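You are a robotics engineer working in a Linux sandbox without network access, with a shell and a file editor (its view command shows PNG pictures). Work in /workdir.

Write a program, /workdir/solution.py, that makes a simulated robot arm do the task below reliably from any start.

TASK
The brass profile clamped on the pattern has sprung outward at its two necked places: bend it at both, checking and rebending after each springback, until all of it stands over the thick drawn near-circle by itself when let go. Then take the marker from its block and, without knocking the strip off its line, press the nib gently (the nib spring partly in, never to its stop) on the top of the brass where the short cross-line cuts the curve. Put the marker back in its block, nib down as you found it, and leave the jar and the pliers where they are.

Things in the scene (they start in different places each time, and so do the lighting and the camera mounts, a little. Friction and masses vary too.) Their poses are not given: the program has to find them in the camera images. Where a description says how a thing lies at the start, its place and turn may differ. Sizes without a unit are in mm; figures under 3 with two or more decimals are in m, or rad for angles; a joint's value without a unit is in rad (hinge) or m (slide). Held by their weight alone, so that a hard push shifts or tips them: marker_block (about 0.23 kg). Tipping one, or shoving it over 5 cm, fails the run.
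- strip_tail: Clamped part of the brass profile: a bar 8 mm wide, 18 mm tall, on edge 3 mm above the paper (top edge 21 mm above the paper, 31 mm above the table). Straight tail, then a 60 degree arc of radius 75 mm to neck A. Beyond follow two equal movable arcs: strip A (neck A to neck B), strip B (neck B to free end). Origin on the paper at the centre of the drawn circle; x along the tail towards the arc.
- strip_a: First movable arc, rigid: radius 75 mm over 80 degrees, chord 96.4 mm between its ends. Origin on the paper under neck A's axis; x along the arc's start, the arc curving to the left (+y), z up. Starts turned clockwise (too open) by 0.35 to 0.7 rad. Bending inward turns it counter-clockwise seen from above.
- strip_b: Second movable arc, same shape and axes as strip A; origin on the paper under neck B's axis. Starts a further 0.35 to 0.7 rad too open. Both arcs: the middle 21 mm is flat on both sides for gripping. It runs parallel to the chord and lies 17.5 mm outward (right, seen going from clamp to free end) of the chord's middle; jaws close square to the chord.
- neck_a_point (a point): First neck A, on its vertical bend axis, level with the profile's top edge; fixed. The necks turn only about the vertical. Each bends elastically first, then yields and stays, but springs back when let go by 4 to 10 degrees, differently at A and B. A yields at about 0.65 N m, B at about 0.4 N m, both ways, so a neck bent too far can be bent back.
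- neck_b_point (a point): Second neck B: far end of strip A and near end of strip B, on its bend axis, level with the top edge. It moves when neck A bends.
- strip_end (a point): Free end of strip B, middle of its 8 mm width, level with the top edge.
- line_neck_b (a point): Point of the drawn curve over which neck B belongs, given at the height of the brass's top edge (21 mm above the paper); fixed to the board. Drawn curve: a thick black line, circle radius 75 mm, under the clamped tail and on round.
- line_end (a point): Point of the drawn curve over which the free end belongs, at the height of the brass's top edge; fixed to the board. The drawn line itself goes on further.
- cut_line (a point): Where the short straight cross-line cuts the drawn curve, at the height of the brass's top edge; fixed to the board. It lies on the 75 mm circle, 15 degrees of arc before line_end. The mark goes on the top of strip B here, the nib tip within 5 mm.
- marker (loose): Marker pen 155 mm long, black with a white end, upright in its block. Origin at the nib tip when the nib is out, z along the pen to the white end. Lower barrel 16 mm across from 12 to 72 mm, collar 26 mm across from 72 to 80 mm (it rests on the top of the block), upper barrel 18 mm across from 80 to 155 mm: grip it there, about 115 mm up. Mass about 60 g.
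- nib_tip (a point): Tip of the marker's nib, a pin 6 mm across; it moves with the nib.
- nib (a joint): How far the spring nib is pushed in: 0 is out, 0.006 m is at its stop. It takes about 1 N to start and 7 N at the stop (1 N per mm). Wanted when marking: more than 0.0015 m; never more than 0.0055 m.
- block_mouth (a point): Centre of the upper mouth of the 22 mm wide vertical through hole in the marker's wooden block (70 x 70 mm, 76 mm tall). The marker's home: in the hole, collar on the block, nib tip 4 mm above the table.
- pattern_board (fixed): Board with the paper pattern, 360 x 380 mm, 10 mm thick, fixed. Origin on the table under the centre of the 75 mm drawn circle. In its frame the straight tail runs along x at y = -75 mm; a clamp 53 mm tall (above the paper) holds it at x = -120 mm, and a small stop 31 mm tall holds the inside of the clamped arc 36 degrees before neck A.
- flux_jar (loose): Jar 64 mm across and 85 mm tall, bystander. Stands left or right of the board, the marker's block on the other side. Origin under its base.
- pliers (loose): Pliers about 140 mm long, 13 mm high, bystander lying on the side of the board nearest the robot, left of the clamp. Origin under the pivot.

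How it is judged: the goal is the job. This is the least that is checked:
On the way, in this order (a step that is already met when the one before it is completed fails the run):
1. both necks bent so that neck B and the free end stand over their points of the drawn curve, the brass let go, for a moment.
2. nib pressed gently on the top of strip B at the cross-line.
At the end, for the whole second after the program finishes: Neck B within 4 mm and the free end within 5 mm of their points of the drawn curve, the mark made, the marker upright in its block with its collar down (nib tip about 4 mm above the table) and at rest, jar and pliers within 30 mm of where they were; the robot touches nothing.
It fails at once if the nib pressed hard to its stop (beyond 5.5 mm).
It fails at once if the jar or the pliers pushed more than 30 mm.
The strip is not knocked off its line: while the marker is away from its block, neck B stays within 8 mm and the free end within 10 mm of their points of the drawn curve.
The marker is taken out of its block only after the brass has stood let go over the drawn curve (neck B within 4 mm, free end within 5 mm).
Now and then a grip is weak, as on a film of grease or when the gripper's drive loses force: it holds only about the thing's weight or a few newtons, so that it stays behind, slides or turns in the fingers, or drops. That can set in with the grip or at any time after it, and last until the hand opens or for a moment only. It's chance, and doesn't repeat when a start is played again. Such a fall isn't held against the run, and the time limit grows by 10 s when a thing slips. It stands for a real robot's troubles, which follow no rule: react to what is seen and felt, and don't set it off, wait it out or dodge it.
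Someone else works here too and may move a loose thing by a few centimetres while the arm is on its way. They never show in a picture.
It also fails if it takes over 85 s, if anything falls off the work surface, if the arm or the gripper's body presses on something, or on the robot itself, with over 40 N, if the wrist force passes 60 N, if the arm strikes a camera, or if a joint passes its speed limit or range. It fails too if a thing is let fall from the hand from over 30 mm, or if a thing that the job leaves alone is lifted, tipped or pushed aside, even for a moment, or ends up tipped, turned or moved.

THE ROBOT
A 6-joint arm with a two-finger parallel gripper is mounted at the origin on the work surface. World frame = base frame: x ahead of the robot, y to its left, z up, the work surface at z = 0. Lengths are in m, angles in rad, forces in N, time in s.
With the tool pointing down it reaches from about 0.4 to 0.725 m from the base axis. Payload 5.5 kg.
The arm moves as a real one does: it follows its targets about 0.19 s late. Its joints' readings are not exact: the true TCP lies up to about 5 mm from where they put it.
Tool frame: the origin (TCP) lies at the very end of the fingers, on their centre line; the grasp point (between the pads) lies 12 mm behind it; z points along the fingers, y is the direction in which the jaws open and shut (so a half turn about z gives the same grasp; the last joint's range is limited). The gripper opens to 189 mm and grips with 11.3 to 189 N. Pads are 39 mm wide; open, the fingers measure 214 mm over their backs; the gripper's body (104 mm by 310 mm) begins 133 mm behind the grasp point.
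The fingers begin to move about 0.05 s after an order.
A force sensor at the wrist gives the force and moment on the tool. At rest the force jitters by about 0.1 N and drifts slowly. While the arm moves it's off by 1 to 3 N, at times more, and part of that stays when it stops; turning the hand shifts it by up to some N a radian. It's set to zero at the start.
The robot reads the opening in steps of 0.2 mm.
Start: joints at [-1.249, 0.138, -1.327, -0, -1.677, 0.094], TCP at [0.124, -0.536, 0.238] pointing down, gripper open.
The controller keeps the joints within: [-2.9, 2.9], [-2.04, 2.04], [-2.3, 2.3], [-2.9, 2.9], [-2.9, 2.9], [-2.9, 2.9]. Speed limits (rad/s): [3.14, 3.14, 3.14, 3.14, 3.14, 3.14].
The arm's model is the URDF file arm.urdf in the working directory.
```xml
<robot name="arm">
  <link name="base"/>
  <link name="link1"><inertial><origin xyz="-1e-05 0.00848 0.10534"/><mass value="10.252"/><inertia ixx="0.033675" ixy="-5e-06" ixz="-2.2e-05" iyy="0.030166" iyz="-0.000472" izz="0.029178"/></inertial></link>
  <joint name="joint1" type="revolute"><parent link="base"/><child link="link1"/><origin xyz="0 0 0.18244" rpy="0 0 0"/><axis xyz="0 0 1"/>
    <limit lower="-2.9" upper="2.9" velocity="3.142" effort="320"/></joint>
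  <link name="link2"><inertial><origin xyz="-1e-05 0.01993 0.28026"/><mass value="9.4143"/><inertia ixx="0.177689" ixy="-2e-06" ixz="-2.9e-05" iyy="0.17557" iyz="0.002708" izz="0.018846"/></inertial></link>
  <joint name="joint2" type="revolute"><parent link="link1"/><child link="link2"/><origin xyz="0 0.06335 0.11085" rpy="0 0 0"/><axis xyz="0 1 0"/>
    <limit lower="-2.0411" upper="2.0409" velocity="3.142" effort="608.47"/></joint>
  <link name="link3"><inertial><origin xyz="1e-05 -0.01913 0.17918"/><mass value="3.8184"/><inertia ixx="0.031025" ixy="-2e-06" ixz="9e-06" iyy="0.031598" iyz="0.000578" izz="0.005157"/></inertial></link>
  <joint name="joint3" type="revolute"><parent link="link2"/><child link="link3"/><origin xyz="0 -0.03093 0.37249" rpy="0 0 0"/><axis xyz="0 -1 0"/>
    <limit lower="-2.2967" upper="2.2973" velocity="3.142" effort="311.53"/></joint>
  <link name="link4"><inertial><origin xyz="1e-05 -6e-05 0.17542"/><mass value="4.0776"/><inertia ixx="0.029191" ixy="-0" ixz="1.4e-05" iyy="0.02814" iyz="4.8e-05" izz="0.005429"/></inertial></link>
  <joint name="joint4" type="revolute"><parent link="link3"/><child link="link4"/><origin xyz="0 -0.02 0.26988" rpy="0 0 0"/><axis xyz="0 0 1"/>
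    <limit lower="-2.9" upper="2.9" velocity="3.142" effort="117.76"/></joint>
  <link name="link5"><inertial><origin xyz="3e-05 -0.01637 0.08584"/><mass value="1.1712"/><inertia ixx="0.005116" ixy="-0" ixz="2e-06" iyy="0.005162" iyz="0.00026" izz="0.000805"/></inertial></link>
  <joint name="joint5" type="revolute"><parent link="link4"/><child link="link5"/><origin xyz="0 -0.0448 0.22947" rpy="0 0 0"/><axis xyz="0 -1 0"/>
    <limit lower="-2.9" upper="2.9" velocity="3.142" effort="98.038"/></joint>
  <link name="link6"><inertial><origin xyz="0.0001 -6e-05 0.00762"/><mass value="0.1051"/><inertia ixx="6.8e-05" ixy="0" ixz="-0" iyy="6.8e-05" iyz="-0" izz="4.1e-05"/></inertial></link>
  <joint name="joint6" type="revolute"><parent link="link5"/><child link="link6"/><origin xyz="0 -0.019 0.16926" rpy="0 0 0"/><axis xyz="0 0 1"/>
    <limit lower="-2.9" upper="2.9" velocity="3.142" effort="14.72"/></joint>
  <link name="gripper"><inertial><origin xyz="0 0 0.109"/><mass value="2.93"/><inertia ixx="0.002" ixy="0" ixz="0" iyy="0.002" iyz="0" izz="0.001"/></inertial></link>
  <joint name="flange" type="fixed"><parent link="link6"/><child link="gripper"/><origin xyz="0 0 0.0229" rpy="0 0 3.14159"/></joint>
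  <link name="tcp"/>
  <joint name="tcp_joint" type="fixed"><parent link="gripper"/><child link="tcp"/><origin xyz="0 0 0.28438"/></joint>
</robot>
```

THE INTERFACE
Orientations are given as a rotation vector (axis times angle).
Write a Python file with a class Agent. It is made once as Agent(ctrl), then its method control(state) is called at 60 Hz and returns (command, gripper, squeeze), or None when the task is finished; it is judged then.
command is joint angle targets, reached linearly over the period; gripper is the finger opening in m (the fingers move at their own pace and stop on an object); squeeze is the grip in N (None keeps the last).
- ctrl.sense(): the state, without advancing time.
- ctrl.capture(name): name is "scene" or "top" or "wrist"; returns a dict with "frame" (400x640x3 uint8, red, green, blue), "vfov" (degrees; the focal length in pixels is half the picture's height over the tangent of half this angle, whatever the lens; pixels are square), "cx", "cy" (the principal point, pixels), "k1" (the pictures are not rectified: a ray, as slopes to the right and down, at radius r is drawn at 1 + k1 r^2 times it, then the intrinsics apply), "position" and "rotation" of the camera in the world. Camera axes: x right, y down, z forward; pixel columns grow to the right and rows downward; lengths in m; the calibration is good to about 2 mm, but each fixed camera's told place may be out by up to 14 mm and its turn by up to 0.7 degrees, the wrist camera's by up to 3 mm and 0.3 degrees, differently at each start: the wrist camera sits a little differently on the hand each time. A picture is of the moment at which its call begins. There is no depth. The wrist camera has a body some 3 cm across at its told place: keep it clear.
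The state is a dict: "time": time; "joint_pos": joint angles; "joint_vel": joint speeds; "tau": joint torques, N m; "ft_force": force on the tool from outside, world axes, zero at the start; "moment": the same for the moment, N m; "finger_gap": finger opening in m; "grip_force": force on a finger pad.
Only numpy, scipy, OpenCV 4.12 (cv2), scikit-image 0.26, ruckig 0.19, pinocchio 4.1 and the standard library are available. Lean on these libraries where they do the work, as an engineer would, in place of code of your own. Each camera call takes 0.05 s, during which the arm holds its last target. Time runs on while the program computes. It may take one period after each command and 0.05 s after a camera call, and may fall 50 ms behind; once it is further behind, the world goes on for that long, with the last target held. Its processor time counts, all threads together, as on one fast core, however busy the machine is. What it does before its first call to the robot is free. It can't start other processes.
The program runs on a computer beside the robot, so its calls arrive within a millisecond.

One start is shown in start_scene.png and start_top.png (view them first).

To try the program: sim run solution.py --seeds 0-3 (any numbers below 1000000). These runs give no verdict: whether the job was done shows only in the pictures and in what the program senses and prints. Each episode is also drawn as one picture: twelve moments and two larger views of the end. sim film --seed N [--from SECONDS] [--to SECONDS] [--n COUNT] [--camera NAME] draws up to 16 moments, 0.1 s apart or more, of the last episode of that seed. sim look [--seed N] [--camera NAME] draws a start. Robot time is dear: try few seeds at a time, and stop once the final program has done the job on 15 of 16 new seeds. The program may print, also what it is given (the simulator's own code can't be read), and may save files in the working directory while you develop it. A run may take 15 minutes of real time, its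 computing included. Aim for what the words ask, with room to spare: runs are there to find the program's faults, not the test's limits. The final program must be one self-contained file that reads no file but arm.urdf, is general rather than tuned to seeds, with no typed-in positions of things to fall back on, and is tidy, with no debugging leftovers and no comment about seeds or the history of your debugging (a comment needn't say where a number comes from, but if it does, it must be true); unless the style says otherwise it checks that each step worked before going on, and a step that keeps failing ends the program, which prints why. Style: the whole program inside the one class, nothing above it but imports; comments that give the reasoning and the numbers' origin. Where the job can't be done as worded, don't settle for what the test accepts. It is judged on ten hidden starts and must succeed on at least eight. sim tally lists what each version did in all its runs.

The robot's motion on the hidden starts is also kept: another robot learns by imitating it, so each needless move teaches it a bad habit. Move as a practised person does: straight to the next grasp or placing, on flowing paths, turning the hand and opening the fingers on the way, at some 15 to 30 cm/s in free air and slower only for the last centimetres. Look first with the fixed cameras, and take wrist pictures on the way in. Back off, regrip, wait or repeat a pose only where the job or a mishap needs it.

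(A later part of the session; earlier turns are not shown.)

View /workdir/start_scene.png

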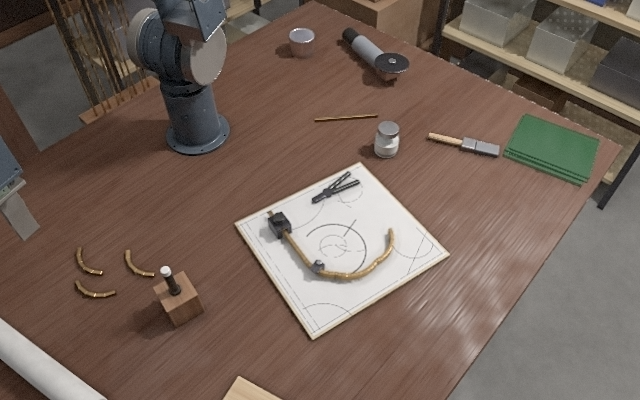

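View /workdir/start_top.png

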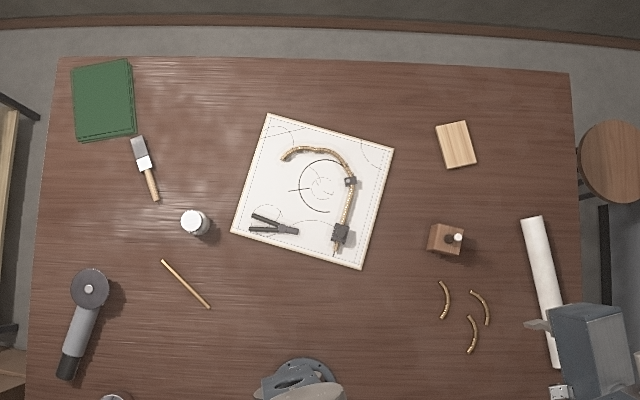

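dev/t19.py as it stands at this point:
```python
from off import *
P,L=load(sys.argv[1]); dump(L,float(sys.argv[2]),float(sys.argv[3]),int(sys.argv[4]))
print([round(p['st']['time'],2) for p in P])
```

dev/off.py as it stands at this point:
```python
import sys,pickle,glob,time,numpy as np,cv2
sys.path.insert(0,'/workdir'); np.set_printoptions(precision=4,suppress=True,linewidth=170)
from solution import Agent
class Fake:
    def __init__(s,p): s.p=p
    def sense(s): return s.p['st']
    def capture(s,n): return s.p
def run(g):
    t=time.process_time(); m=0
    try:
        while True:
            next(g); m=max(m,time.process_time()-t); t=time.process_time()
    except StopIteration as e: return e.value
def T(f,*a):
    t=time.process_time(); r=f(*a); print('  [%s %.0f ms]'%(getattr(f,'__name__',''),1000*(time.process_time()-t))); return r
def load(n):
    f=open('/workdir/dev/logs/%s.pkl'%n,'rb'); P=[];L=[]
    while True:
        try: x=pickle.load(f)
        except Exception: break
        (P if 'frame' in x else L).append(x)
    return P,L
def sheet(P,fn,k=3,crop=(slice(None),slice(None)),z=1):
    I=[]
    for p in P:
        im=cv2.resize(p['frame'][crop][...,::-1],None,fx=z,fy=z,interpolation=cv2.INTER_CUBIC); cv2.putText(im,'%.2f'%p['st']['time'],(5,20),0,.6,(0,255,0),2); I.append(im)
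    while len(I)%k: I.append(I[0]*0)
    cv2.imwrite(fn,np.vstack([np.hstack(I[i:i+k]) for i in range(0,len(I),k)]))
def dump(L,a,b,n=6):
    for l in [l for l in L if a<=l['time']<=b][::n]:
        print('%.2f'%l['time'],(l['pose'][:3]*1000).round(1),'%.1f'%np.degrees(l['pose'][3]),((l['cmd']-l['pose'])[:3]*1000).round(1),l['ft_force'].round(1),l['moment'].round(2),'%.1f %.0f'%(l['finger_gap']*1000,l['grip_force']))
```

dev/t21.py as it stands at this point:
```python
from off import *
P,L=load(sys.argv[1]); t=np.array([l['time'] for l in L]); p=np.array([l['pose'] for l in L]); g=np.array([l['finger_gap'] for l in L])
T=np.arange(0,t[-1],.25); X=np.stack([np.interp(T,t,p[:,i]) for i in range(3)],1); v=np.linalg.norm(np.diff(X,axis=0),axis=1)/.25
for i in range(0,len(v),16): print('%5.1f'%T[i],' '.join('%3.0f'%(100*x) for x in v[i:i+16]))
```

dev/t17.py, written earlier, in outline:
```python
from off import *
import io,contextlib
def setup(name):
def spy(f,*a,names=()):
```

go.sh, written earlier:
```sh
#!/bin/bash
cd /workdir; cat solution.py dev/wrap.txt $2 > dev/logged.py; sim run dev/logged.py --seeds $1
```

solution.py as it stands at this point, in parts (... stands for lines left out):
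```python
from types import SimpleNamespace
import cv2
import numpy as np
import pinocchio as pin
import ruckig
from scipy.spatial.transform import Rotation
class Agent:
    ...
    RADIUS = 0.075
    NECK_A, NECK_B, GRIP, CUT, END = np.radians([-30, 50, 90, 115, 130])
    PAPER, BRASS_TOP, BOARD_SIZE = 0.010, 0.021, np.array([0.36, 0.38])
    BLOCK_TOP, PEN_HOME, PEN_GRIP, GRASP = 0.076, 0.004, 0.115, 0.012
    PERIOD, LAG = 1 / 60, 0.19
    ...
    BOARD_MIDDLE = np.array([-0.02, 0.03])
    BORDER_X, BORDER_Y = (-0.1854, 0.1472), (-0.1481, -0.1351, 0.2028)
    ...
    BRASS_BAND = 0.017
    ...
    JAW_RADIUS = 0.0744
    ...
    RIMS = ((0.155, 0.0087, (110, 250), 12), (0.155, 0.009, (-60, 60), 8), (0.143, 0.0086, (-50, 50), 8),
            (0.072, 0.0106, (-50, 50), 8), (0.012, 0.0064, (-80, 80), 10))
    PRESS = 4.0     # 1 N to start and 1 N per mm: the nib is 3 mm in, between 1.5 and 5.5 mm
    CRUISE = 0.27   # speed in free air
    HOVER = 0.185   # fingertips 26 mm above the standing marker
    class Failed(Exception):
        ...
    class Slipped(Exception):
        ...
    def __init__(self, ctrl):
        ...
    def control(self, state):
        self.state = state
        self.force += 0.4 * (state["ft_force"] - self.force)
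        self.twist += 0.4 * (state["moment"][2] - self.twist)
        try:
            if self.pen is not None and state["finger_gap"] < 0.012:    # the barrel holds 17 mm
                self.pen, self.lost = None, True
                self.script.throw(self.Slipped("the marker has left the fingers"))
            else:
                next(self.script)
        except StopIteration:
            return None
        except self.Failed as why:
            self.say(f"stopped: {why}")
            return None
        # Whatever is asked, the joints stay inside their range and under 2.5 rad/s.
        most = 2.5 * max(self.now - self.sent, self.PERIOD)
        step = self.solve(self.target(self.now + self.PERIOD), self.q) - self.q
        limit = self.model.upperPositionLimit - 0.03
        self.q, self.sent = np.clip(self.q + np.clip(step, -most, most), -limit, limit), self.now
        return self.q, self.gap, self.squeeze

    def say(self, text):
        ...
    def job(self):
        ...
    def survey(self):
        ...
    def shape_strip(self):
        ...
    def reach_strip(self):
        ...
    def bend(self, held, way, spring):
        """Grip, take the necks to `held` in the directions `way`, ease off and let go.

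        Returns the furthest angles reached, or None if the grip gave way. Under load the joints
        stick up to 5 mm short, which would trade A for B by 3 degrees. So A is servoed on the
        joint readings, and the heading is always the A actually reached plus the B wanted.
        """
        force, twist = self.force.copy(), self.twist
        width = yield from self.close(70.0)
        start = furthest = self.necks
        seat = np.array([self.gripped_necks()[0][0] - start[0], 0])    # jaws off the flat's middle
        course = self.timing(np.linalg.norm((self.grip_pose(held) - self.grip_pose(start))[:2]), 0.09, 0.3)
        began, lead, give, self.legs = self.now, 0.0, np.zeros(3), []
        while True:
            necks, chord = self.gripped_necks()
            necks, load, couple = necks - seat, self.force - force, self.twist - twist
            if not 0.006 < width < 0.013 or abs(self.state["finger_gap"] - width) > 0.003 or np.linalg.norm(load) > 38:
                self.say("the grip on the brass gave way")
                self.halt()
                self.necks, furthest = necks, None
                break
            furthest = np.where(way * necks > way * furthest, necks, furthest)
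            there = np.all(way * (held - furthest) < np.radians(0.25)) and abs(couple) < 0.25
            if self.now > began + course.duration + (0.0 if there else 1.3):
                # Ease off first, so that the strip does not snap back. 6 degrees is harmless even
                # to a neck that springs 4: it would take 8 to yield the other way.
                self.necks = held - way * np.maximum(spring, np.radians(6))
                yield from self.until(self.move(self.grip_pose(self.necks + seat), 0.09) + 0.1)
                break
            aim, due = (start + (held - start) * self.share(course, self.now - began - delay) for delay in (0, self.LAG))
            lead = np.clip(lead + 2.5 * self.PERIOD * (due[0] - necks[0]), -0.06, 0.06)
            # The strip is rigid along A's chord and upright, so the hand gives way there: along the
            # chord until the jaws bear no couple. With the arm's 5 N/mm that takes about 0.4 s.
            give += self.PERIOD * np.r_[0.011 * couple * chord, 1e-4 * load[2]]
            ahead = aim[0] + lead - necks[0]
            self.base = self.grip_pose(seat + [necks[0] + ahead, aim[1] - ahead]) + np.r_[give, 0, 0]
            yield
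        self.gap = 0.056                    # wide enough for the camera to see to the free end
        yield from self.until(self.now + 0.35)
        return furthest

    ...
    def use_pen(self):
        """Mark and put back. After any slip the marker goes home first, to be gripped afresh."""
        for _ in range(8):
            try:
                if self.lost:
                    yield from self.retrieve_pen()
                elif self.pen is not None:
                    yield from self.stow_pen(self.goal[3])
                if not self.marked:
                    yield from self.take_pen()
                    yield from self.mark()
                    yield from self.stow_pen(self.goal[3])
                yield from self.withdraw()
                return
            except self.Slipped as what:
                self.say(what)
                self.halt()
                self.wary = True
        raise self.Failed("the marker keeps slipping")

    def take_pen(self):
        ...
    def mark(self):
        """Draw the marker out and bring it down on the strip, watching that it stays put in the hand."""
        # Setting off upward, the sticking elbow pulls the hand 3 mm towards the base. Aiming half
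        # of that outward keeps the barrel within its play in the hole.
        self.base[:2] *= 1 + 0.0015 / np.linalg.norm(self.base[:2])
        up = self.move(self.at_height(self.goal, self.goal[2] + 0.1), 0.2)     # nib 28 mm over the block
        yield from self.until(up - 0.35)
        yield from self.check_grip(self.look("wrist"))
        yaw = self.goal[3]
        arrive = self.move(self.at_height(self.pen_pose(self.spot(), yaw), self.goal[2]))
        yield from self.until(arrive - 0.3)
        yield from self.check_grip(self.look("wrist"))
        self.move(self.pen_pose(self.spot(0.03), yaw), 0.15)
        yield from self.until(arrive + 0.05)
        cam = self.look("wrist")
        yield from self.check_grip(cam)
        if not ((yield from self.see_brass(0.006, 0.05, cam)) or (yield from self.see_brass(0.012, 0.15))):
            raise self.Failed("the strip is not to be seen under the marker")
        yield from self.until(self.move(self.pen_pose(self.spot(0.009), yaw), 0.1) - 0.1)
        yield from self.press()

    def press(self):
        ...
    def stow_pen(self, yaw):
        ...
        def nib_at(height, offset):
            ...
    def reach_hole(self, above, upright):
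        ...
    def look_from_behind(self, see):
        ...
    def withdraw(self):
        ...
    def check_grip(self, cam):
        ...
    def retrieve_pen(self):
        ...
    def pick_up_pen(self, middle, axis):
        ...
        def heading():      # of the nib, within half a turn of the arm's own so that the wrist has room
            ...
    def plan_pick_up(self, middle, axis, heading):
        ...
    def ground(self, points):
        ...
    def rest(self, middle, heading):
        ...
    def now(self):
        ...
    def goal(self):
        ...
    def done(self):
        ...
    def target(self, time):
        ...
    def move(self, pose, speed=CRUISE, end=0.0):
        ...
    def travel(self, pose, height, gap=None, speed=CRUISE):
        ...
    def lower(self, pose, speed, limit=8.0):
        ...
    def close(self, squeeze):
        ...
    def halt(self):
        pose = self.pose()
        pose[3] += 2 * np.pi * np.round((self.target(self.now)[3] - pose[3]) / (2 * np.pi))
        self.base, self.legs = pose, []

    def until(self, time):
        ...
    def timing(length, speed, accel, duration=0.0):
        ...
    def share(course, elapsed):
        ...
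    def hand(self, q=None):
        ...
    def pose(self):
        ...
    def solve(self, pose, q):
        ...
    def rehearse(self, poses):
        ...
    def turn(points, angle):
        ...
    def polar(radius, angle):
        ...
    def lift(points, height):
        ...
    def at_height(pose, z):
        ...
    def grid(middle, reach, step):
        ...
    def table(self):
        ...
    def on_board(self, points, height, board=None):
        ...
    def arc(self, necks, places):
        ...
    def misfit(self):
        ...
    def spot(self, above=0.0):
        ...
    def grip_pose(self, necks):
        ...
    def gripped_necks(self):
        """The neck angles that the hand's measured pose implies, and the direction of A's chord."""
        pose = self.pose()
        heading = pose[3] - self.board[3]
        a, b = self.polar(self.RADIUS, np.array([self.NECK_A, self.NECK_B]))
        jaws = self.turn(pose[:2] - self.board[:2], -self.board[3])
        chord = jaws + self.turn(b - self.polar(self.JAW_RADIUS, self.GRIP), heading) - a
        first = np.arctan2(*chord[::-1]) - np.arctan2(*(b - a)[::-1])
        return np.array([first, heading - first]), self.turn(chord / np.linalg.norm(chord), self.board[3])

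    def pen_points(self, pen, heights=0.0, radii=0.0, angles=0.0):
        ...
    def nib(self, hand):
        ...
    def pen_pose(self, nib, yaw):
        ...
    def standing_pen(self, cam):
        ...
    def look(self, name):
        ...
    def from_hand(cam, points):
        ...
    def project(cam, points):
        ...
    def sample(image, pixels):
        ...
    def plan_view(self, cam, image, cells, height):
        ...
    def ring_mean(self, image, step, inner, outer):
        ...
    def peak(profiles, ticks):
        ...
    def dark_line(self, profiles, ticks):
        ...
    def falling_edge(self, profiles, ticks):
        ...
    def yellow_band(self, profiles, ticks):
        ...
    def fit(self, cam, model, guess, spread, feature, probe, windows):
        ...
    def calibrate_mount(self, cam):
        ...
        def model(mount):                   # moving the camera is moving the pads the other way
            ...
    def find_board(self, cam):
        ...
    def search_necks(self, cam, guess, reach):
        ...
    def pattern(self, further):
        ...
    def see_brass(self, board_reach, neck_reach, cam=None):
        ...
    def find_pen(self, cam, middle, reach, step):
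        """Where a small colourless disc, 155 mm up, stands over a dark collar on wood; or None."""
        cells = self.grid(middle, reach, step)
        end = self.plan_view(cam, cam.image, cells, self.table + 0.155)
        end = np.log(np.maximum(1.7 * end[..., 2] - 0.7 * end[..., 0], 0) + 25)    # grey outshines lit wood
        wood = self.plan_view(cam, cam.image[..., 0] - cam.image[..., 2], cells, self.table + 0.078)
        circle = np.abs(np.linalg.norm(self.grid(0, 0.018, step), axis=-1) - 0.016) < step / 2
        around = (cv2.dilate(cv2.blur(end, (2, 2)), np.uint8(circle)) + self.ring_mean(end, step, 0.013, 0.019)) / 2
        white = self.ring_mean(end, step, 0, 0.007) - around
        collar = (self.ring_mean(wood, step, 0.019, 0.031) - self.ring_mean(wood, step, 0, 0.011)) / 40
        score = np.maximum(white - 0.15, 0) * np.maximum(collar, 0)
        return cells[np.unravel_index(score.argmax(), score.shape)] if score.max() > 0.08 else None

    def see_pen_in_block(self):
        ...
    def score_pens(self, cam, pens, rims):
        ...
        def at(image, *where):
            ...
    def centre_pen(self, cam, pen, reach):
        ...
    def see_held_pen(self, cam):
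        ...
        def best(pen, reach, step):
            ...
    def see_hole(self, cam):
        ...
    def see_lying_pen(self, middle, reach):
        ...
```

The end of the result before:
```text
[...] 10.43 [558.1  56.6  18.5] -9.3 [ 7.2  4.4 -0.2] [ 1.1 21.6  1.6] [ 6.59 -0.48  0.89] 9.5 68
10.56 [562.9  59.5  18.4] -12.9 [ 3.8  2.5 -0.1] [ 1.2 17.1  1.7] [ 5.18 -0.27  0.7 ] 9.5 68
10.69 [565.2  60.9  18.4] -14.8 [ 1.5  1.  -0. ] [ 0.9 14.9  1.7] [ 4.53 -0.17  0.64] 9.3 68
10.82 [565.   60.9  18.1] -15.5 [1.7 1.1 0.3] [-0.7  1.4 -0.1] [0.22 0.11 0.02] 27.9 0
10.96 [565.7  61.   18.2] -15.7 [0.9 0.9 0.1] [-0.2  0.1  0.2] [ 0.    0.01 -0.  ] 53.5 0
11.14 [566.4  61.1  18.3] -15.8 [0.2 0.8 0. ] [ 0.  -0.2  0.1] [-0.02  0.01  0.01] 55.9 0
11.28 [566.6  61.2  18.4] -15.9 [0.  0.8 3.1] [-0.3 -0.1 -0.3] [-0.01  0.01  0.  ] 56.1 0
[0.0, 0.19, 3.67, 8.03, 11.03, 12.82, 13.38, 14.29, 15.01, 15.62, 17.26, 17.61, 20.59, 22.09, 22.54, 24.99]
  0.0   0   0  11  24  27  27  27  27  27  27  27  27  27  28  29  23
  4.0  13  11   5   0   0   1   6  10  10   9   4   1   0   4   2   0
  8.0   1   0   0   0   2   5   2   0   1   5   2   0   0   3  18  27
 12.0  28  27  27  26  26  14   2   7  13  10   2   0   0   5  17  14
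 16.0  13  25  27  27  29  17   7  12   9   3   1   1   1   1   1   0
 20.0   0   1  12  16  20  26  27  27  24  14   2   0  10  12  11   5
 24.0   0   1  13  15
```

```bash
cd /workdir && python - <<'E'
s=open('solution.py').read()
def rep(a,b):
    global s
    assert s.count(a)==1,(s.count(a),a); s=s.replace(a,b)
rep('''                self.script.throw(self.Slipped("the marker has left the fingers"))
''','''                self.script.throw(self.Slipped("the marker has left the fingers"))
            elif self.pen is not None and not self.wary and state["grip_force"] < 0.7 * self.squeeze:
                self.script.throw(self.Slipped("the grip on the marker has lost its force"))
''')
rep('''        pose = self.pose()
        pose[3] += 2 * np.pi * np.round((self.target(self.now)[3] - pose[3]) / (2 * np.pi))
        self.base, self.legs = pose, []
''','''        """Drop the legs under way. The lagging arm runs out gently, but sinks no further."""
        here = self.target(self.now)
        self.base, self.legs = self.at_height(here, max(here[2], self.pose()[2])), []
''')
rep('''                self.halt()
                self.necks, furthest = necks, None
''','''                self.base, self.necks, furthest = self.pose(), necks, None
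''')
rep('''                # Ease off first, so that the strip does not snap back. 6 degrees is harmless even
                # to a neck that springs 4: it would take 8 to yield the other way.
                self.necks = held - way * np.maximum(spring, np.radians(6))
                yield from self.until(self.move(self.grip_pose(self.necks + seat), 0.09) + 0.1)
                break
''','''                # Follow the strip back as the fingers open, to where it should come to rest clear
                # of both. 6 degrees is about the middle of the stated springback.
                self.necks = held - way * np.maximum(spring, np.radians(6))
                self.move(self.grip_pose(self.necks + seat), 0.09)
                break
''')
rep('''        yield from self.until(self.now + 0.35)
        return furthest''','''        yield from self.until(max(self.now + 0.35, self.done + 0.15))
        return furthest''')
rep('''take the necks to `held` in the directions `way`, ease off and let go.''','''take the necks to `held` in the directions `way`, and let go.''')
open('solution.py','w').write(s)
E
dev/go.sh 12-14; python dev/t19.py 2424 6.5 8.3 4
```

```text
seed 12: ran (25.8 s, 0.1 s of it while the program computed)
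  peaks (forces smoothed over 0.04 s; joint_speed as a share of its limit): {'wrist_N': 31.99, 'joint_speed': 0.35}
  printed:
    LOG 2424
      7.8 s  let go: neck B 1.4 mm and the end 8.7 mm off
     10.6 s  let go: neck B 0.2 mm and the end 0.6 mm off
     19.5 s  marked with 3.6 N
     24.5 s  finished
seed 13: ran (29.95 s, 0.13 s of it while the program computed)
  peaks (forces smoothed over 0.04 s; joint_speed as a share of its limit): {'wrist_N': 20.99, 'joint_speed': 0.41}
  printed:
    LOG 3100
      8.4 s  let go: neck B 0.5 mm and the end 8.0 mm off
     10.6 s  let go: neck B 0.3 mm and the end 1.7 mm off
     23.1 s  marked with 3.6 N
     28.6 s  finished
seed 14: ran (27.78 s, 0.15 s of it while the program computed)
  peaks (forces smoothed over 0.04 s; joint_speed as a share of its limit): {'wrist_N': 26.68, 'joint_speed': 0.36}
  printed:
    LOG 8140
      8.6 s  let go: neck B 1.0 mm and the end 7.6 mm off
     10.8 s  let go: neck B 0.8 mm and the end 2.5 mm off
     12.9 s  let go: neck B 0.9 mm and the end 1.8 mm off
     21.6 s  marked with 3.6 N
     26.5 s  finished
seed 12 drawn, picture: /workdir/pics/film_27_12.png
seed 13 drawn, picture: /workdir/pics/film_27_13.png
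seed 14 drawn, picture: /workdir/pics/film_27_14.png
3 run
6.50 [558.   61.9  16.5] -13.6 [-4.6 -5.3  2.6] [ 1.4 -8.   4. ] [-2.49 -0.74 -0.68] 9.3 68
6.57 [555.8  59.8  16.6] -11.1 [-2.5 -4.2  2.5] [ 1.1 -4.5  3.8] [-1.48 -0.77 -0.54] 9.3 68
6.63 [554.5  58.2  16.7] -9.3 [-1.2 -3.1  2.5] [ 2.1 -1.3  4.5] [-0.47 -0.81 -0.4 ] 9.3 68
6.70 [553.8  57.   16.7] -8.0 [-0.4 -2.3  2.5] [1.9 1.8 4.7] [ 0.42 -0.82 -0.26] 9.3 67
6.77 [553.4  56.2  16.9] -7.1 [ 0.1 -1.6  2.3] [2.6 3.9 4.3] [ 1.06 -0.85 -0.15] 9.3 67
6.83 [553.3  55.7  17.3] -6.6 [ 0.4 -1.2  1.9] [2.2 5.1 3.1] [ 1.48 -0.77 -0.11] 9.3 67
6.90 [553.4  55.4  17.7] -6.3 [ 0.3 -0.9  1.5] [2.3 6.3 2.3] [ 1.8  -0.72 -0.05] 9.3 67
6.97 [553.5  55.1  17.8] -6.2 [ 0.6 -0.4  1.4] [2.4 2.3 1.3] [ 0.84 -0.88 -0.04] 15.9 2
7.03 [553.5  54.9  17.8] -6.2 [2.1 0.8 1.4] [ 0.6  0.5 -0.1] [ 0.12 -0.12  0.  ] 32.4 0
7.10 [553.5  54.8  17.8] -6.4 [4.4 2.3 1.2] [0.1 0.4 0.2] [0.01 0.02 0.02] 49.1 0
7.17 [553.5  54.8  17.7] -7.3 [7.1 3.9 1.1] [-0.5 -0.1  2. ] [-0.05  0.02  0.01] 54.3 0
7.23 [553.6  54.8  16.8] -8.6 [9.6 5.4 1.9] [-1.1 -0.3 -0.6] [-0.05  0.12  0.  ] 55.5 0
7.30 [555.6  55.2  16.4] -10.3 [10.2  6.7  2.1] [-0.6 -1.9  0.1] [-0.18  0.05  0.  ] 55.9 0
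7.37 [558.3  56.2  16.3] -12.2 [9.8 7.1 2.1] [ 0.1 -0.5  0. ] [-0.04  0.   -0.  ] 56.1 0
7.43 [560.8  57.5  16.2] -14.1 [8.6 6.6 2.1] [ 0.4 -0.9  0.5] [-0.03  0.   -0.01] 56.1 0
7.50 [563.   58.7  16.1] -15.8 [6.8 5.6 2.3] [0.6 0.2 0.3] [ 0.   -0.03 -0.01] 56.1 0
7.57 [564.7  59.7  16. ] -17.1 [5.1 4.6 2.4] [ 0.6 -0.   0.1] [-0.01 -0.04  0.  ] 56.1 0
7.63 [565.9  60.6  16.2] -17.9 [3.9 3.7 2.1] [-0.1 -0.3  0.3] [-0.02  0.   -0.  ] 56.1 0
7.75 [567.8  62.1  17.1] -18.4 [1.9 2.2 1.2] [-0.1  0.1  0.3] [-0.01 -0.02  0.  ] 56.1 0
7.82 [568.5  62.8  17.5] -18.5 [1.2 1.5 0.8] [0.1 0.3 0.2] [-0.01 -0.    0.  ] 56.1 0
7.88 [569.   63.4  17.8] -18.6 [0.7 1.1 0.5] [0.3 0.1 0.1] [-0.03  0.02 -0.02] 49.5 0
7.95 [569.2  63.8  17.9] -18.6 [0.3 0.9 0.3] [ 0.  -0.1  0.1] [-0.03 -0.    0.  ] 38.8 0
8.02 [569.4  64.1  18. ] -18.9 [0.1 0.8 0.1] [ 0.1 -0.3 -0. ] [-0.01 -0.    0.01] 35.9 0
8.08 [569.4  64.4  18.1] -19.3 [0.  0.5 0.1] [-0.3 -0.1  0. ] [-0.02  0.02 -0.  ] 35.3 0
8.15 [569.4  64.7  18.1] -19.6 [0.  0.2 0.1] [-0.3 -0.1  0.1] [-0.01  0.02  0.01] 35.1 0
8.22 [569.3  64.8  18.1] -19.8 [0.1 0.1 0.1] [ 0.   0.2 -0.1] [-0.02  0.02  0.  ] 34.9 0
8.28 [569.3  64.9  18.1] -19.9 [ 0.1 -0.   0.1] [-0.   0.   0.1] [-0.03  0.02 -0.02] 28.5 0
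[0.0, 0.15, 3.63, 7.68, 10.45, 12.27, 12.82, 13.73, 14.45, 15.07, 16.7, 17.05, 19.92, 21.42, 21.87, 24.33]
```

```bash
cd /workdir && cat > dev/t22.py <<'E'
from off import *
for n in sys.argv[1:]:
    P,L=load(n); f=np.array([np.linalg.norm(l['ft_force']) for l in L]); t=np.array([l['time'] for l in L]); out=[]
    g=f.copy()
    for _ in range(4):
        i=g.argmax(); out.append('%.2f s %.0f N gap %.1f'%(t[i],f[i],1000*L[i]['finger_gap'])); g[np.abs(t-t[i])<.5]=0
    print(n,out)
E
python dev/t22.py 2424 3100 8140 0758 5645; python dev/t19.py 2424 4.95 5.15 1; python dev/t21.py 3100; python dev/t19.py 3100 12 18.5 12
```

View /workdir/pics/film_27_13.png

```text
2424 ['14.70 s 35 N gap 17.3', '8.90 s 18 N gap 9.3', '5.42 s 16 N gap 9.3', '6.37 s 13 N gap 9.3']
3100 ['5.98 s 22 N gap 9.3', '9.37 s 15 N gap 9.3', '6.48 s 11 N gap 9.3', '7.40 s 9 N gap 9.3']
8140 ['16.78 s 28 N gap 17.3', '5.90 s 21 N gap 9.5', '9.62 s 16 N gap 9.5', '11.75 s 15 N gap 9.5']
0758 ['7.24 s 26 N gap 9.7', '10.32 s 26 N gap 9.5', '15.56 s 20 N gap 17.3', '5.17 s 19 N gap 9.5']
5645 ['7.04 s 24 N gap 9.5', '10.04 s 24 N gap 9.5', '6.06 s 16 N gap 9.5', '9.06 s 13 N gap 9.5']
4.95 [646.8  69.8  18.6] -67.4 [-0.1 -0.  -0.2] [-0.   0.2  0.2] [-0.03  0.02 -0.  ] 12.8 0
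4.97 [646.9  69.9  18.6] -67.4 [-0.2 -0.2 -0.2] [1.  4.6 0.9] [ 2.7  -1.73  0.76] 9.3 53
4.98 [647.3  70.1  18.6] -67.3 [-0.6 -0.3 -0.3] [ 4.9 10.1  2.6] [ 2.28 -1.49  0.35] 9.3 63
5.00 [647.6  70.   18.6] -67.3 [-0.9 -0.2 -0.2] [7.9 2.5 0.8] [ 1.31 -1.72  0.26] 9.3 67
5.02 [647.7  70.   18.6] -67.3 [-1.  -0.2 -0.2] [3.1 5.6 0. ] [ 1.43 -0.9   0.22] 9.3 67
5.03 [647.7  70.   18.6] -67.3 [ 0.  -0.6 -0.2] [2.2 5.3 2.3] [ 1.24 -0.7   0.18] 9.3 66
5.05 [647.7  70.   18.6] -67.3 [ 0.1 -0.5 -0.2] [4.  3.2 0.6] [ 1.14 -1.08  0.23] 9.3 66
5.07 [647.7  70.1  18.6] -67.3 [ 0.1 -0.5 -0.2] [2.  4.9 0.9] [ 1.25 -0.73  0.22] 9.3 66
5.08 [647.7  70.   18.6] -67.3 [ 0.1 -0.5 -0.2] [3.3 4.  1.6] [ 1.15 -0.9   0.2 ] 9.3 66
5.10 [647.7  70.   18.6] -67.3 [ 0.1 -0.4 -0.2] [3.  3.6 0.7] [ 1.19 -0.94  0.22] 9.3 66
5.12 [647.7  70.   18.5] -67.3 [-0.  -0.3 -0.2] [3.4 4.9 2.3] [ 1.27 -0.96  0.21] 9.3 66
5.13 [647.7  70.   18.4] -67.3 [-0.1 -0.2 -0. ] [3.1 4.7 1.6] [ 1.43 -1.04  0.26] 9.3 66
5.15 [647.6  70.   18.3] -67.3 [-0.2 -0.2  0.1] [4.3 6.1 2.1] [ 1.65 -1.26  0.28] 9.3 66
[0.0, 0.15, 3.63, 7.68, 10.45, 12.27, 12.82, 13.73, 14.45, 15.07, 16.7, 17.05, 19.92, 21.42, 21.87, 24.33]
  0.0   0   0  11  24  27  27  27  27  27  27  27  27  28  27  28  31
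  4.0  22  14   7   8   4   0   0   2   8  10  10   7   2   0   0   3
  8.0   3   2   1   0   0   2   2   1   1   2   1   6  22  27  27  27
 12.0  27  27  27  26  24   6  11  10   3  15  11   1   3  18  15   3
 16.0  10  15  13   4   0   0   2  17  15   9  22  27  27  27  27  27
 20.0  27  20   8  12   9   3   1   1   1   1   1   0   0   5  15  15
 24.0  24  27  27  27  27  27  25  16   3   1  11  12  11   4   1   1
 28.0  14  14
12.00 [555.6 -33.1 185.2] 5.8 [ -2.3 -52.9   0.6] [ 0.9 -0.5 -1.8] [-0.03  0.03  0.  ] 90.0 0
12.20 [555.  -87.  187.9] 8.3 [ -3.  -52.9  -2.1] [0.5 0.3 0.5] [-0.01  0.04  0.  ] 90.0 0
12.40 [ 553.8 -141.   188. ] 10.9 [ -3.2 -52.9  -2.3] [ 0.2 -0.1  0.8] [-0.02  0.04  0.02] 90.0 0
12.60 [ 552.7 -195.   188.1] 13.4 [ -3.4 -52.9  -2.3] [ 0.   0.7 -0.4] [-0.01  0.04  0.01] 90.0 0
12.80 [ 551.5 -249.   188.2] 16.0 [ -3.7 -52.9  -2.4] [ 0.8  1.2 -0.1] [-0.02  0.04  0.01] 90.0 0
13.05 [ 550.2 -314.5  188.4] 19.1 [ -4.8 -51.3  -2.7] [ 0.4 -1.2  0.6] [-0.03  0.01  0.02] 90.0 0
13.25 [ 547.  -361.4  188. ] 21.5 [ -8.  -18.8  -2.2] [ 0.4 -3.1  0.6] [-0.38 -0.02  0.01] 90.0 0
13.45 [ 541.1 -374.6  188.2] 23.2 [-9.4 13.1 -2.5] [ 2.  -3.9  0.3] [-0.43 -0.18 -0.  ] 90.0 0
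13.65 [ 531.4 -359.4  187.9] 23.6 [-6.7 26.8 -2.2] [ 0.4 -1.5 -1. ] [-0.11  0.03  0.02] 90.0 0
13.90 [ 523.8 -328.9  188.1] 23.7 [-2.8 11.8 -2.4] [0.3 1.3 0.6] [0.18 0.06 0.01] 90.0 0
14.10 [ 520.8 -319.6  186.8] 23.7 [-7.2 -0.7  2.4] [ 0.9  0.4 -0.5] [ 0.1  -0.05  0.01] 90.0 0
14.30 [ 512.3 -321.9  191.2] 23.8 [-26.3 -10.5  10.9] [ 2.6  0.3 -1.3] [ 0.05 -0.28  0.02] 90.0 0
14.50 [ 484.6 -333.7  203.8] 23.8 [-23.2  -9.5   9.9] [-0.2 -0.2  0.5] [-0.03  0.09  0.  ] 90.0 0
14.70 [ 463.1 -343.1  213.4] 23.7 [-6.2 -2.1  2.4] [-0.9 -0.8  0.5] [-0.08  0.2   0.02] 90.0 0
14.95 [ 457.5 -344.9  215.4] 23.7 [ 0.1 -0.9  0.3] [ 0.2 -0.1  0. ] [-0.    0.03  0.  ] 90.0 0
15.20 [ 458.8 -347.7  214.1] 23.7 [ 18.6 -18.5   1.7] [-0.9 -0.2 -1.9] [0.02 0.1  0.01] 90.0 0
15.40 [ 479.  -368.9  215. ] 23.7 [ 26.6 -31.9   0.8] [0.2 1.7 0.2] [0.1  0.07 0.01] 90.0 0
15.60 [ 504.8 -399.4  214.7] 23.7 [ 18.3 -19.7   1. ] [ 1.  -1.7  0.1] [-0.17 -0.11  0.01] 90.0 0
15.85 [ 521.3 -417.4  214.4] 23.7 [ 4.9 -3.6 -0.9] [ 0.8 -0.9  0.1] [-0.1  -0.04  0.01] 90.0 0
16.05 [ 525.1 -420.3  212.5] 23.7 [  1.4  -0.7 -21.3] [ 0.5 -0.2  3.8] [-0.05 -0.02  0.01] 90.0 0
16.25 [ 527.3 -421.8  187.7] 23.7 [ -0.7   0.8 -26.5] [-0.  -0.7 -0.9] [-0.01  0.03  0.01] 90.0 0
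16.45 [ 527.1 -421.6  158. ] 23.7 [ -0.5   0.6 -26.8] [0.6 0.1 0.3] [-0.02  0.01  0.02] 90.0 0
16.70 [ 526.8 -421.4  122.5] 23.7 [ -0.2   0.4 -14.4] [ 0.9 -0.3 -1.4] [-0.    0.01  0.02] 90.0 0
16.90 [ 526.4 -421.1  109.9] 23.7 [ 0.2  0.1 -2.2] [ 0.8 -0.4 -0.3] [-0.01  0.03  0.01] 90.0 0
17.10 [ 526.5 -421.2  108.4] 23.7 [ 0.1  0.2 -0.2] [ 0.3 -0.1  0.1] [-0.02  0.02  0.  ] 66.9 0
17.30 [ 526.5 -421.2  108.4] 23.7 [ 0.1  0.2 -0.2] [ 0.6  0.2 -0.5] [ 0.05 -0.01  0.02] 17.3 40
17.55 [ 526.5 -421.2  108.4] 23.7 [ 1.2 -0.7  3. ] [ 0.4 -0.3 -0.1] [-0.01  0.02  0.01] 17.3 40
17.75 [ 526.2 -421.   113.5] 23.7 [ 1.5 -0.9 23.9] [ 0.3 -0.8 -2.6] [0.01 0.05 0.01] 17.3 40
17.95 [ 527.3 -421.7  141.5] 23.7 [ 0.5 -0.2 35.5] [-0.5 -0.3 -1.8] [-0.01 -0.    0.01] 17.3 40
18.20 [ 527.7 -422.   185.9] 23.7 [ 0.   3.3 21.1] [ 0.4 -1.   0.5] [-0.02  0.    0.02] 17.3 40
18.40 [ 528.  -415.9  202.9] 23.6 [-0.4 23.4  5.3] [-0.9 -0.4 -4.1] [-0.09  0.22  0.01] 17.3 40
[0.0, 0.18, 3.95, 8.27, 10.45, 12.83, 13.83, 14.78, 15.1, 15.65, 16.63, 17.35, 17.97, 20.27, 20.62, 23.47, 25.63, 26.08, 28.47]
```

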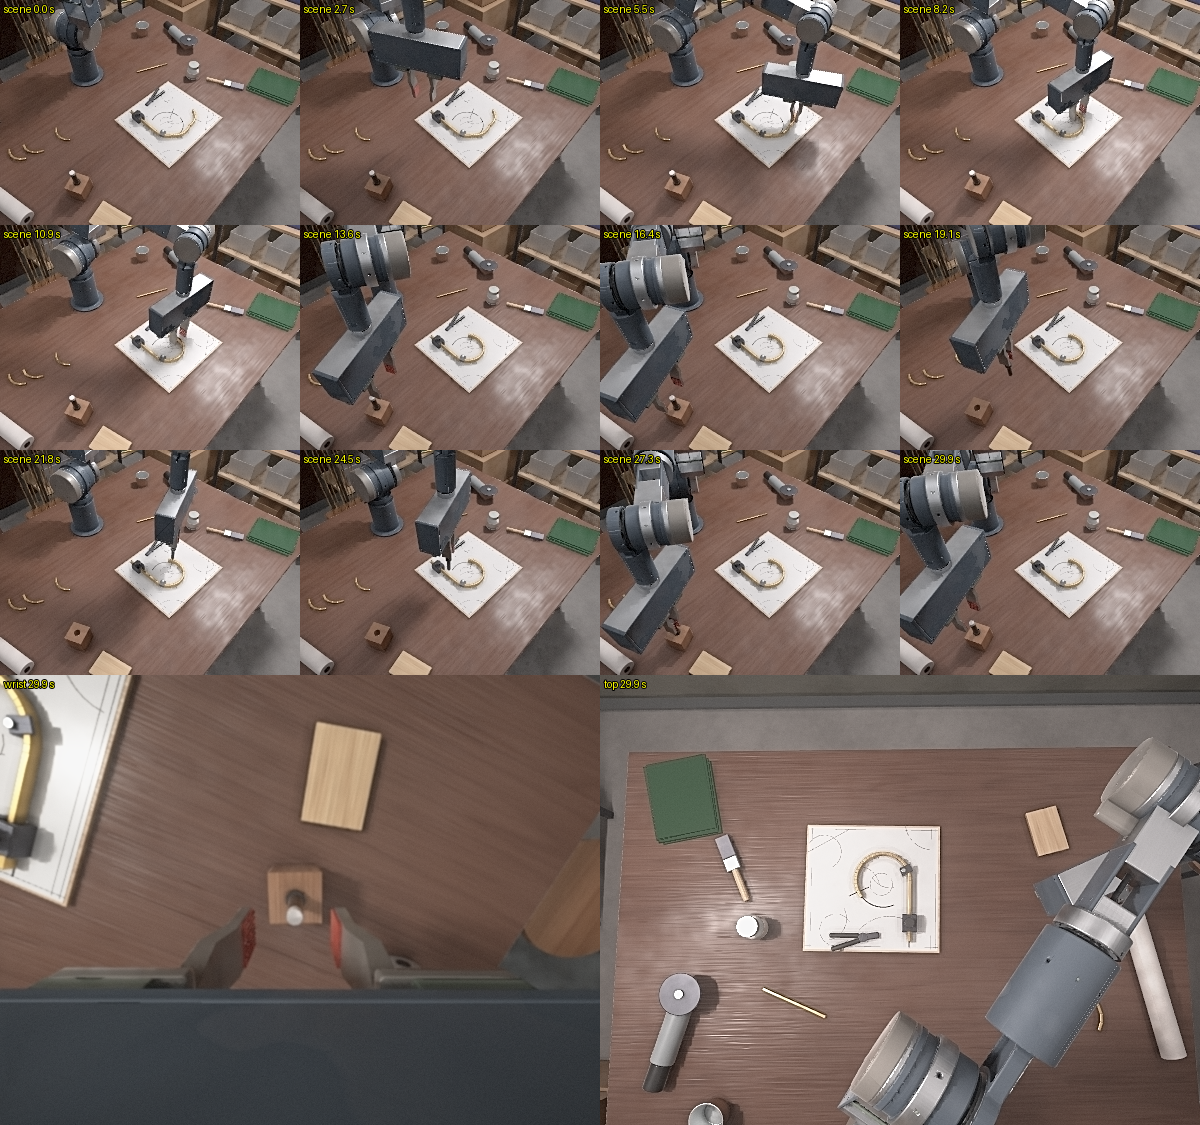

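```bash
cd /workdir && python dev/t19.py 2424 14.2 15.1 2; python dev/t19.py 8140 16.3 17.2 2; cat > dev/t23.py <<'E'
from t17 import *
P,L,c,A=setup('3100'); print(A.home); I=[]
for k in (5,6,7):
    c.p=P[k]; cam=A.look('wrist'); r,o=spy(A.find_pen,cam,A.home,.1,.002,names=('score','white','collar','cells')); s=o['score']; i=np.unravel_index(s.argmax(),s.shape); print(P[k]['st']['time'],r,s.max(),o['white'][i],o['collar'][i])
    im=P[k]['frame'][...,::-1].copy()
    for pt,col in ((r,(0,0,255)),(np.array([.5265,-.4212]),(0,255,0))):
        if pt is not None: cv2.circle(im,tuple(A.project(cam,np.r_[pt,A.table+.155]).astype(int)),9,col,1)
    I.append(im)
cv2.imwrite('pics/a.png',np.vstack([np.hstack(I[:2]),np.hstack([I[2],I[2]*0])]))
E
python dev/t23.py
```

View /workdir/pics/a.png

```text
14.20 [402.9 399.8 108.5] 9.8 [-0.1 -0.  -0.4] [0.1 0.2 0.1] [-0.06  0.02 -0.  ] 66.9 0
14.23 [402.9 399.8 108.5] 9.8 [-0.1 -0.1 -0.4] [0.1 0.1 0.3] [-0.06  0.02 -0.01] 57.4 0
14.27 [402.9 399.8 108.5] 9.8 [-0.1 -0.1 -0.3] [0.  0.1 0.1] [-0.05  0.   -0.  ] 47.7 0
14.30 [402.9 399.7 108.4] 9.8 [-0.1 -0.  -0.2] [-0.   0.1  0.2] [-0.06  0.01 -0.01] 37.8 0
14.33 [402.9 399.8 108.4] 9.8 [-0.1 -0.1 -0.2] [-0.1  0.1  0.1] [-0.05  0.02 -0.01] 27.9 0
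14.37 [402.9 399.8 108.3] 9.8 [-0.1 -0.1 -0.2] [-0.4  2.2  0.3] [ 0.34  0.1  -0.02] 18.0 0
14.40 [402.9 399.7 108.3] 9.8 [-0.1 -0.  -0.2] [-0.   0.1  0.2] [-0.06  0.02 -0.  ] 17.3 40
14.43 [402.9 399.7 108.3] 9.8 [-0.1 -0.  -0.1] [ 0.1 -0.1  0.8] [-0.05 -0.   -0.  ] 17.3 40
14.52 [402.9 399.7 108.3] 9.8 [ 1.   1.  -0.1] [-0.1  0.   1.5] [-0.03  0.01  0.01] 17.3 40
14.55 [402.9 399.7 108.3] 9.8 [ 1.  1. -0.] [-0.1  0.   1.5] [-0.02  0.01  0.01] 17.3 40
14.58 [402.9 399.7 108.2] 9.8 [1.  1.  0.5] [-0.3  1.1  9.9] [ 0.23  0.03 -0.  ] 17.3 40
14.62 [402.9 399.7 108.1] 9.8 [0.9 1.  1.6] [-0.2  1.9 23.4] [ 0.52  0.07 -0.  ] 17.3 40
14.65 [402.9 399.7 108. ] 9.8 [1.  1.1 3.3] [-0.2  2.4 30.9] [ 0.66  0.05 -0.  ] 17.3 40
14.68 [402.9 399.7 107.9] 9.8 [1.  1.1 5.8] [-0.2  2.5 34.2] [0.72 0.03 0.  ] 17.3 40
14.72 [402.9 399.7 107.9] 9.8 [1.  1.1 9. ] [-0.2  2.5 34.1] [ 0.73  0.02 -0.  ] 17.3 40
14.75 [403.  399.8 108. ] 9.8 [ 0.9  1.  12.9] [-1.3 -0.3 20.3] [-0.21  0.44 -0.01] 17.3 40
14.78 [402.9 399.7 108.2] 9.8 [ 1.   1.1 17.4] [1.2 1.9 2.2] [ 0.33 -0.29  0.  ] 17.3 40
14.82 [402.4 399.2 108.8] 9.8 [ 1.4  1.6 22.4] [ 0.1 -0.  -3.4] [-0.03  0.03  0.  ] 17.3 40
14.85 [401.9 398.6 110.3] 9.8 [ 1.9  2.2 27. ] [-0.7 -0.6 -3.8] [-0.11  0.06  0.  ] 17.3 40
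14.88 [401.7 398.3 112.8] 9.8 [ 2.2  2.5 30.9] [-1.  -0.4 -3. ] [-0.1   0.08 -0.02] 17.3 40
14.92 [401.6 398.2 116.3] 9.8 [ 2.2  2.5 34.1] [-0.8 -0.8 -2.9] [-0.07  0.04 -0.  ] 17.3 40
14.95 [401.7 398.4 120.4] 9.8 [ 2.1  2.4 36.6] [ 0.  -0.7 -2.8] [-0.05  0.   -0.  ] 17.3 40
14.98 [401.9 398.6 125.4] 9.8 [ 1.9  2.2 38.4] [-0.4 -0.6 -3.9] [-0.01  0.   -0.  ] 17.3 40
15.02 [402.1 398.8 131. ] 9.8 [ 1.7  1.9 39.4] [ 0.3 -0.8 -2.9] [-0.02 -0.01  0.  ] 17.3 40
15.05 [402.4 399.1 136.9] 9.8 [ 1.5  1.6 40. ] [-0.3 -0.4 -2.1] [-0.   -0.02 -0.  ] 17.3 40
[0.0, 0.15, 3.63, 7.68, 10.45, 12.27, 12.82, 13.73, 14.45, 15.07, 16.7, 17.05, 19.92, 21.42, 21.87, 24.33]
16.30 [424.7 392.6 107.7] 43.5 [ 0.  -0.1 -0.2] [-0.1  0.1 -0.1] [-0.06  0.01 -0.  ] 66.9 0
16.33 [424.8 392.6 107.7] 43.5 [ 0.  -0.1 -0.1] [-0.1  0.2  0. ] [-0.06  0.01 -0.02] 57.4 0
16.37 [424.8 392.6 107.7] 43.5 [ 0.  -0.1 -0.1] [-0.   0.3 -0. ] [-0.06  0.01 -0.01] 47.7 0
16.40 [424.8 392.6 107.7] 43.5 [ 0.  -0.1 -0.1] [0.  0.1 0.1] [-0.06  0.01 -0.01] 37.8 0
16.43 [424.8 392.6 107.7] 43.5 [ 0.  -0.1 -0.1] [ 0.   0.1 -0. ] [-0.07  0.   -0.01] 27.9 0
16.47 [424.7 392.6 107.7] 43.5 [ 0.  -0.1 -0.1] [-0.2  0.2  0.8] [ 0.21  0.27 -0.01] 18.0 1
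16.50 [424.7 392.6 107.6] 43.5 [ 0.  -0.1 -0.1] [ 0.2 -0.1 -0.6] [-0.05  0.    0.  ] 17.3 40
16.53 [424.7 392.6 107.6] 43.5 [ 0.  -0.1 -0.1] [ 0.1  0.  -0.1] [-0.04  0.01  0.  ] 17.3 40
16.62 [424.7 392.6 107.6] 43.5 [ 1.5  0.1 -0.1] [0.1 0.1 0.2] [-0.04  0.   -0.01] 17.3 40
16.65 [424.7 392.6 107.6] 43.5 [1.5 0.1 0. ] [ 0.  -0.   0.1] [-0.03 -0.01 -0.01] 17.3 40
16.68 [424.7 392.6 107.5] 43.5 [1.5 0.1 0.5] [-0.1  0.5  7.9] [ 0.11  0.04 -0.  ] 17.3 40
16.72 [424.8 392.6 107.4] 43.5 [1.5 0.1 1.6] [-0.3  1.  19.3] [ 0.28  0.1  -0.  ] 17.3 40
16.75 [424.7 392.6 107.4] 43.5 [1.5 0.1 3.3] [-0.5  1.4 25.6] [0.37 0.12 0.01] 17.3 40
16.78 [424.8 392.6 107.3] 43.5 [1.5 0.1 5.8] [-0.5  1.4 27.8] [0.4  0.11 0.01] 17.3 40
16.82 [424.7 392.6 107.3] 43.5 [1.5 0.1 9. ] [-0.5  1.4 27.7] [ 0.41  0.1  -0.01] 17.3 40
16.85 [424.7 392.6 107.4] 43.5 [ 1.5  0.1 13. ] [-1.4 -0.1 23.4] [0.07 0.28 0.  ] 17.3 40
16.88 [424.7 392.5 107.6] 43.5 [ 1.6  0.2 17.5] [2.  2.2 2.4] [ 0.4  -0.41 -0.  ] 17.3 40
16.92 [424.2 391.9 108.1] 43.5 [ 2.1  0.8 22.5] [ 0.  -0.4 -2.6] [-0.07  0.04 -0.01] 17.3 40
16.95 [423.6 391.3 109.6] 43.5 [ 2.6  1.4 27.1] [-0.6 -0.6 -3.5] [-0.13  0.09 -0.01] 17.3 40
16.98 [423.3 391.  112.1] 43.5 [ 3.   1.7 31. ] [-0.7 -0.4 -3.3] [-0.1   0.08 -0.  ] 17.3 40
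17.02 [423.2 390.9 115.5] 43.5 [ 3.   1.8 34.3] [-0.7  0.1 -2.6] [-0.08  0.05  0.  ] 17.3 40
17.05 [423.3 391.1 119.7] 43.5 [ 2.9  1.6 36.8] [-0.6 -0.3 -2.3] [-0.06  0.01 -0.01] 17.3 40
17.08 [423.5 391.2 124.6] 43.5 [ 2.7  1.5 38.5] [-0.2  0.1 -3.2] [-0.02 -0.01 -0.  ] 17.3 40
17.12 [423.8 391.5 130.3] 43.5 [ 2.5  1.2 39.5] [-0.3  0.  -1.5] [-0.01 -0.02 -0.  ] 17.3 40
17.15 [424.  391.8 136.3] 43.5 [ 2.2  0.9 40.1] [ 0.5  0.  -0.5] [-0.02 -0.01 -0.  ] 17.3 40
[0.0, 0.2, 3.98, 8.53, 10.75, 12.83, 14.5, 15.05, 15.83, 16.55, 17.17, 18.72, 19.07, 22.02, 23.43, 23.88, 26.3]
[ 0.545 -0.417]
12.8333 [ 0.521 -0.317] 0.09587066 0.30350924 0.624527
13.8333 None 0.0064361445 0.20331764 0.120713234
14.7833 [ 0.527 -0.421] 0.6730357 1.1100483 0.70104355
```

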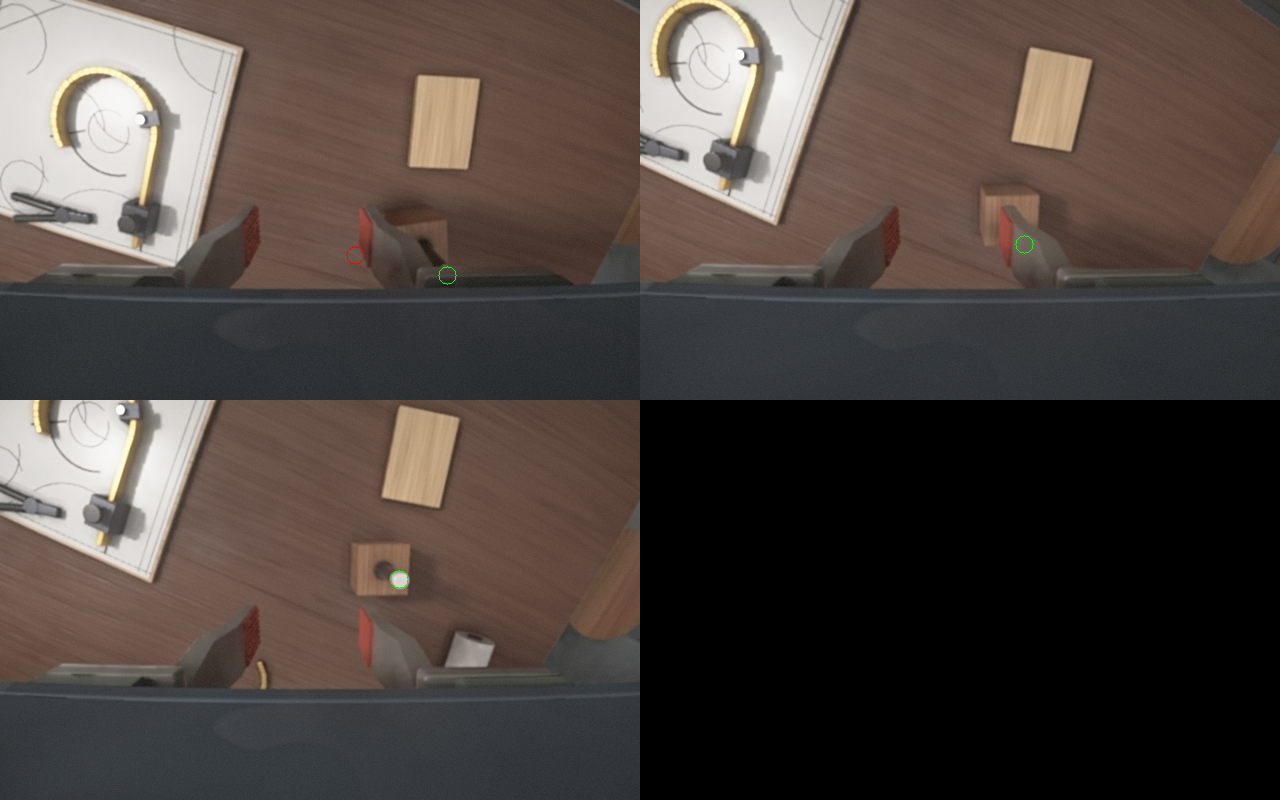

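```bash
cd /workdir && python - <<'E'
s=open('solution.py').read()
def rep(a,b):
    global s
    assert s.count(a)==1,(s.count(a),a); s=s.replace(a,b)
rep('''        # Setting off upward, the sticking elbow pulls the hand 3 mm towards the base. Aiming half
        # of that outward keeps the barrel within its play in the hole.
        self.base[:2] *= 1 + 0.0015 / np.linalg.norm(self.base[:2])
        up = self.move(self.at_height(self.goal, self.goal[2] + 0.1), 0.2)     # nib 28 mm over the block
''','''        up = self.move(self.at_height(self.goal, self.goal[2] + 0.1), 0.2)     # nib 28 mm over the block
        # Setting off upward, the sticking joints pull the hand 3 mm towards the base. Aiming half
        # of that outward, once the target is off the block, keeps the barrel within its play.
        yield from self.until(self.now + 0.16)
        self.base[:2] *= 1 + 0.0015 / np.linalg.norm(self.base[:2])
''')
rep('''        score = np.maximum(white - 0.15, 0) * np.maximum(collar, 0)
        return cells[np.unravel_index(score.argmax(), score.shape)] if score.max() > 0.08 else None''',
'''        score = np.maximum(white - 0.15, 0) * np.maximum(collar, 0) * self.plan_view(cam, cam.clear, cells, self.table + 0.155)
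        # In trials the marker scored over 0.3, and anything else under 0.12.
        return cells[np.unravel_index(score.argmax(), score.shape)] if score.max() > 0.16 else None''')
open('solution.py','w').write(s)
E
cat > dev/t24.py <<'E'
from t17 import *
import os
for n in sorted(os.listdir('dev/logs')):
    P,L,c,A=setup(n[:4]); out=[]
    for p in P[3:]:
        if p['name']!='wrist' or p['st']['finger_gap']<.06: continue
        c.p=p; cam=A.look('wrist')
        if np.linalg.norm(cam.hand.translation[:2]-A.home)>.25: continue
        r,o=spy(A.find_pen,cam,A.home,.1,.002,names=('score',)); out.append('%.1f:%.2f(%s)'%(p['st']['time'],o['score'].max(),'-' if r is None else '%.0f'%(1000*np.linalg.norm(r-A.home))))
    print(n,*out)
E
python dev/t24.py
```

```text
0201.pkl 12.8:0.86(4) 13.3:0.77(4) 14.1:0.81(4) 16.7:0.78(4) 17.5:0.76(4) 18.4:0.76(4)
0758.pkl 13.1:0.79(8) 13.6:0.42(10) 14.4:0.41(11) 25.8:0.43(6)
1406.pkl 13.8:0.82(9) 14.4:0.54(10) 15.2:0.40(10)
2377.pkl 12.5:0.97(0) 13.0:0.61(3) 13.8:0.57(3)
2424.pkl 12.3:0.00(-) 12.8:0.45(13) 13.7:0.39(13) 24.3:0.43(15)
3100.pkl 12.8:0.10(-) 13.8:0.00(-) 14.8:0.67(18) 15.1:0.67(18) 15.7:0.61(18) 16.6:0.61(16) 28.5:0.45(19)
3590.pkl 20.2:0.43(24) 20.7:0.26(21) 21.5:0.32(19) 31.8:0.33(21)
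4547.pkl 16.8:0.71(8) 17.3:0.73(8) 18.1:0.90(7) 21.6:0.00(-) 22.4:0.00(-) 23.3:0.00(-)
5645.pkl 12.7:0.46(8) 13.3:0.53(8) 14.1:0.55(7) 28.0:0.60(10) 28.3:0.55(10) 42.3:0.59(10) 42.6:0.56(10) 53.6:0.57(10)
7305.pkl 13.8:0.01(-) 14.4:0.61(10) 15.3:0.60(10) 27.0:0.58(8)
8140.pkl 14.5:0.71(16) 15.1:0.34(16) 15.8:0.30(16) 26.3:0.30(16)
8410.pkl 12.4:0.89(10) 12.9:0.68(8) 13.7:0.63(8) 23.6:0.62(11)
9040.pkl 18.1:0.55(4) 18.7:0.37(3) 19.5:0.31(3)
```

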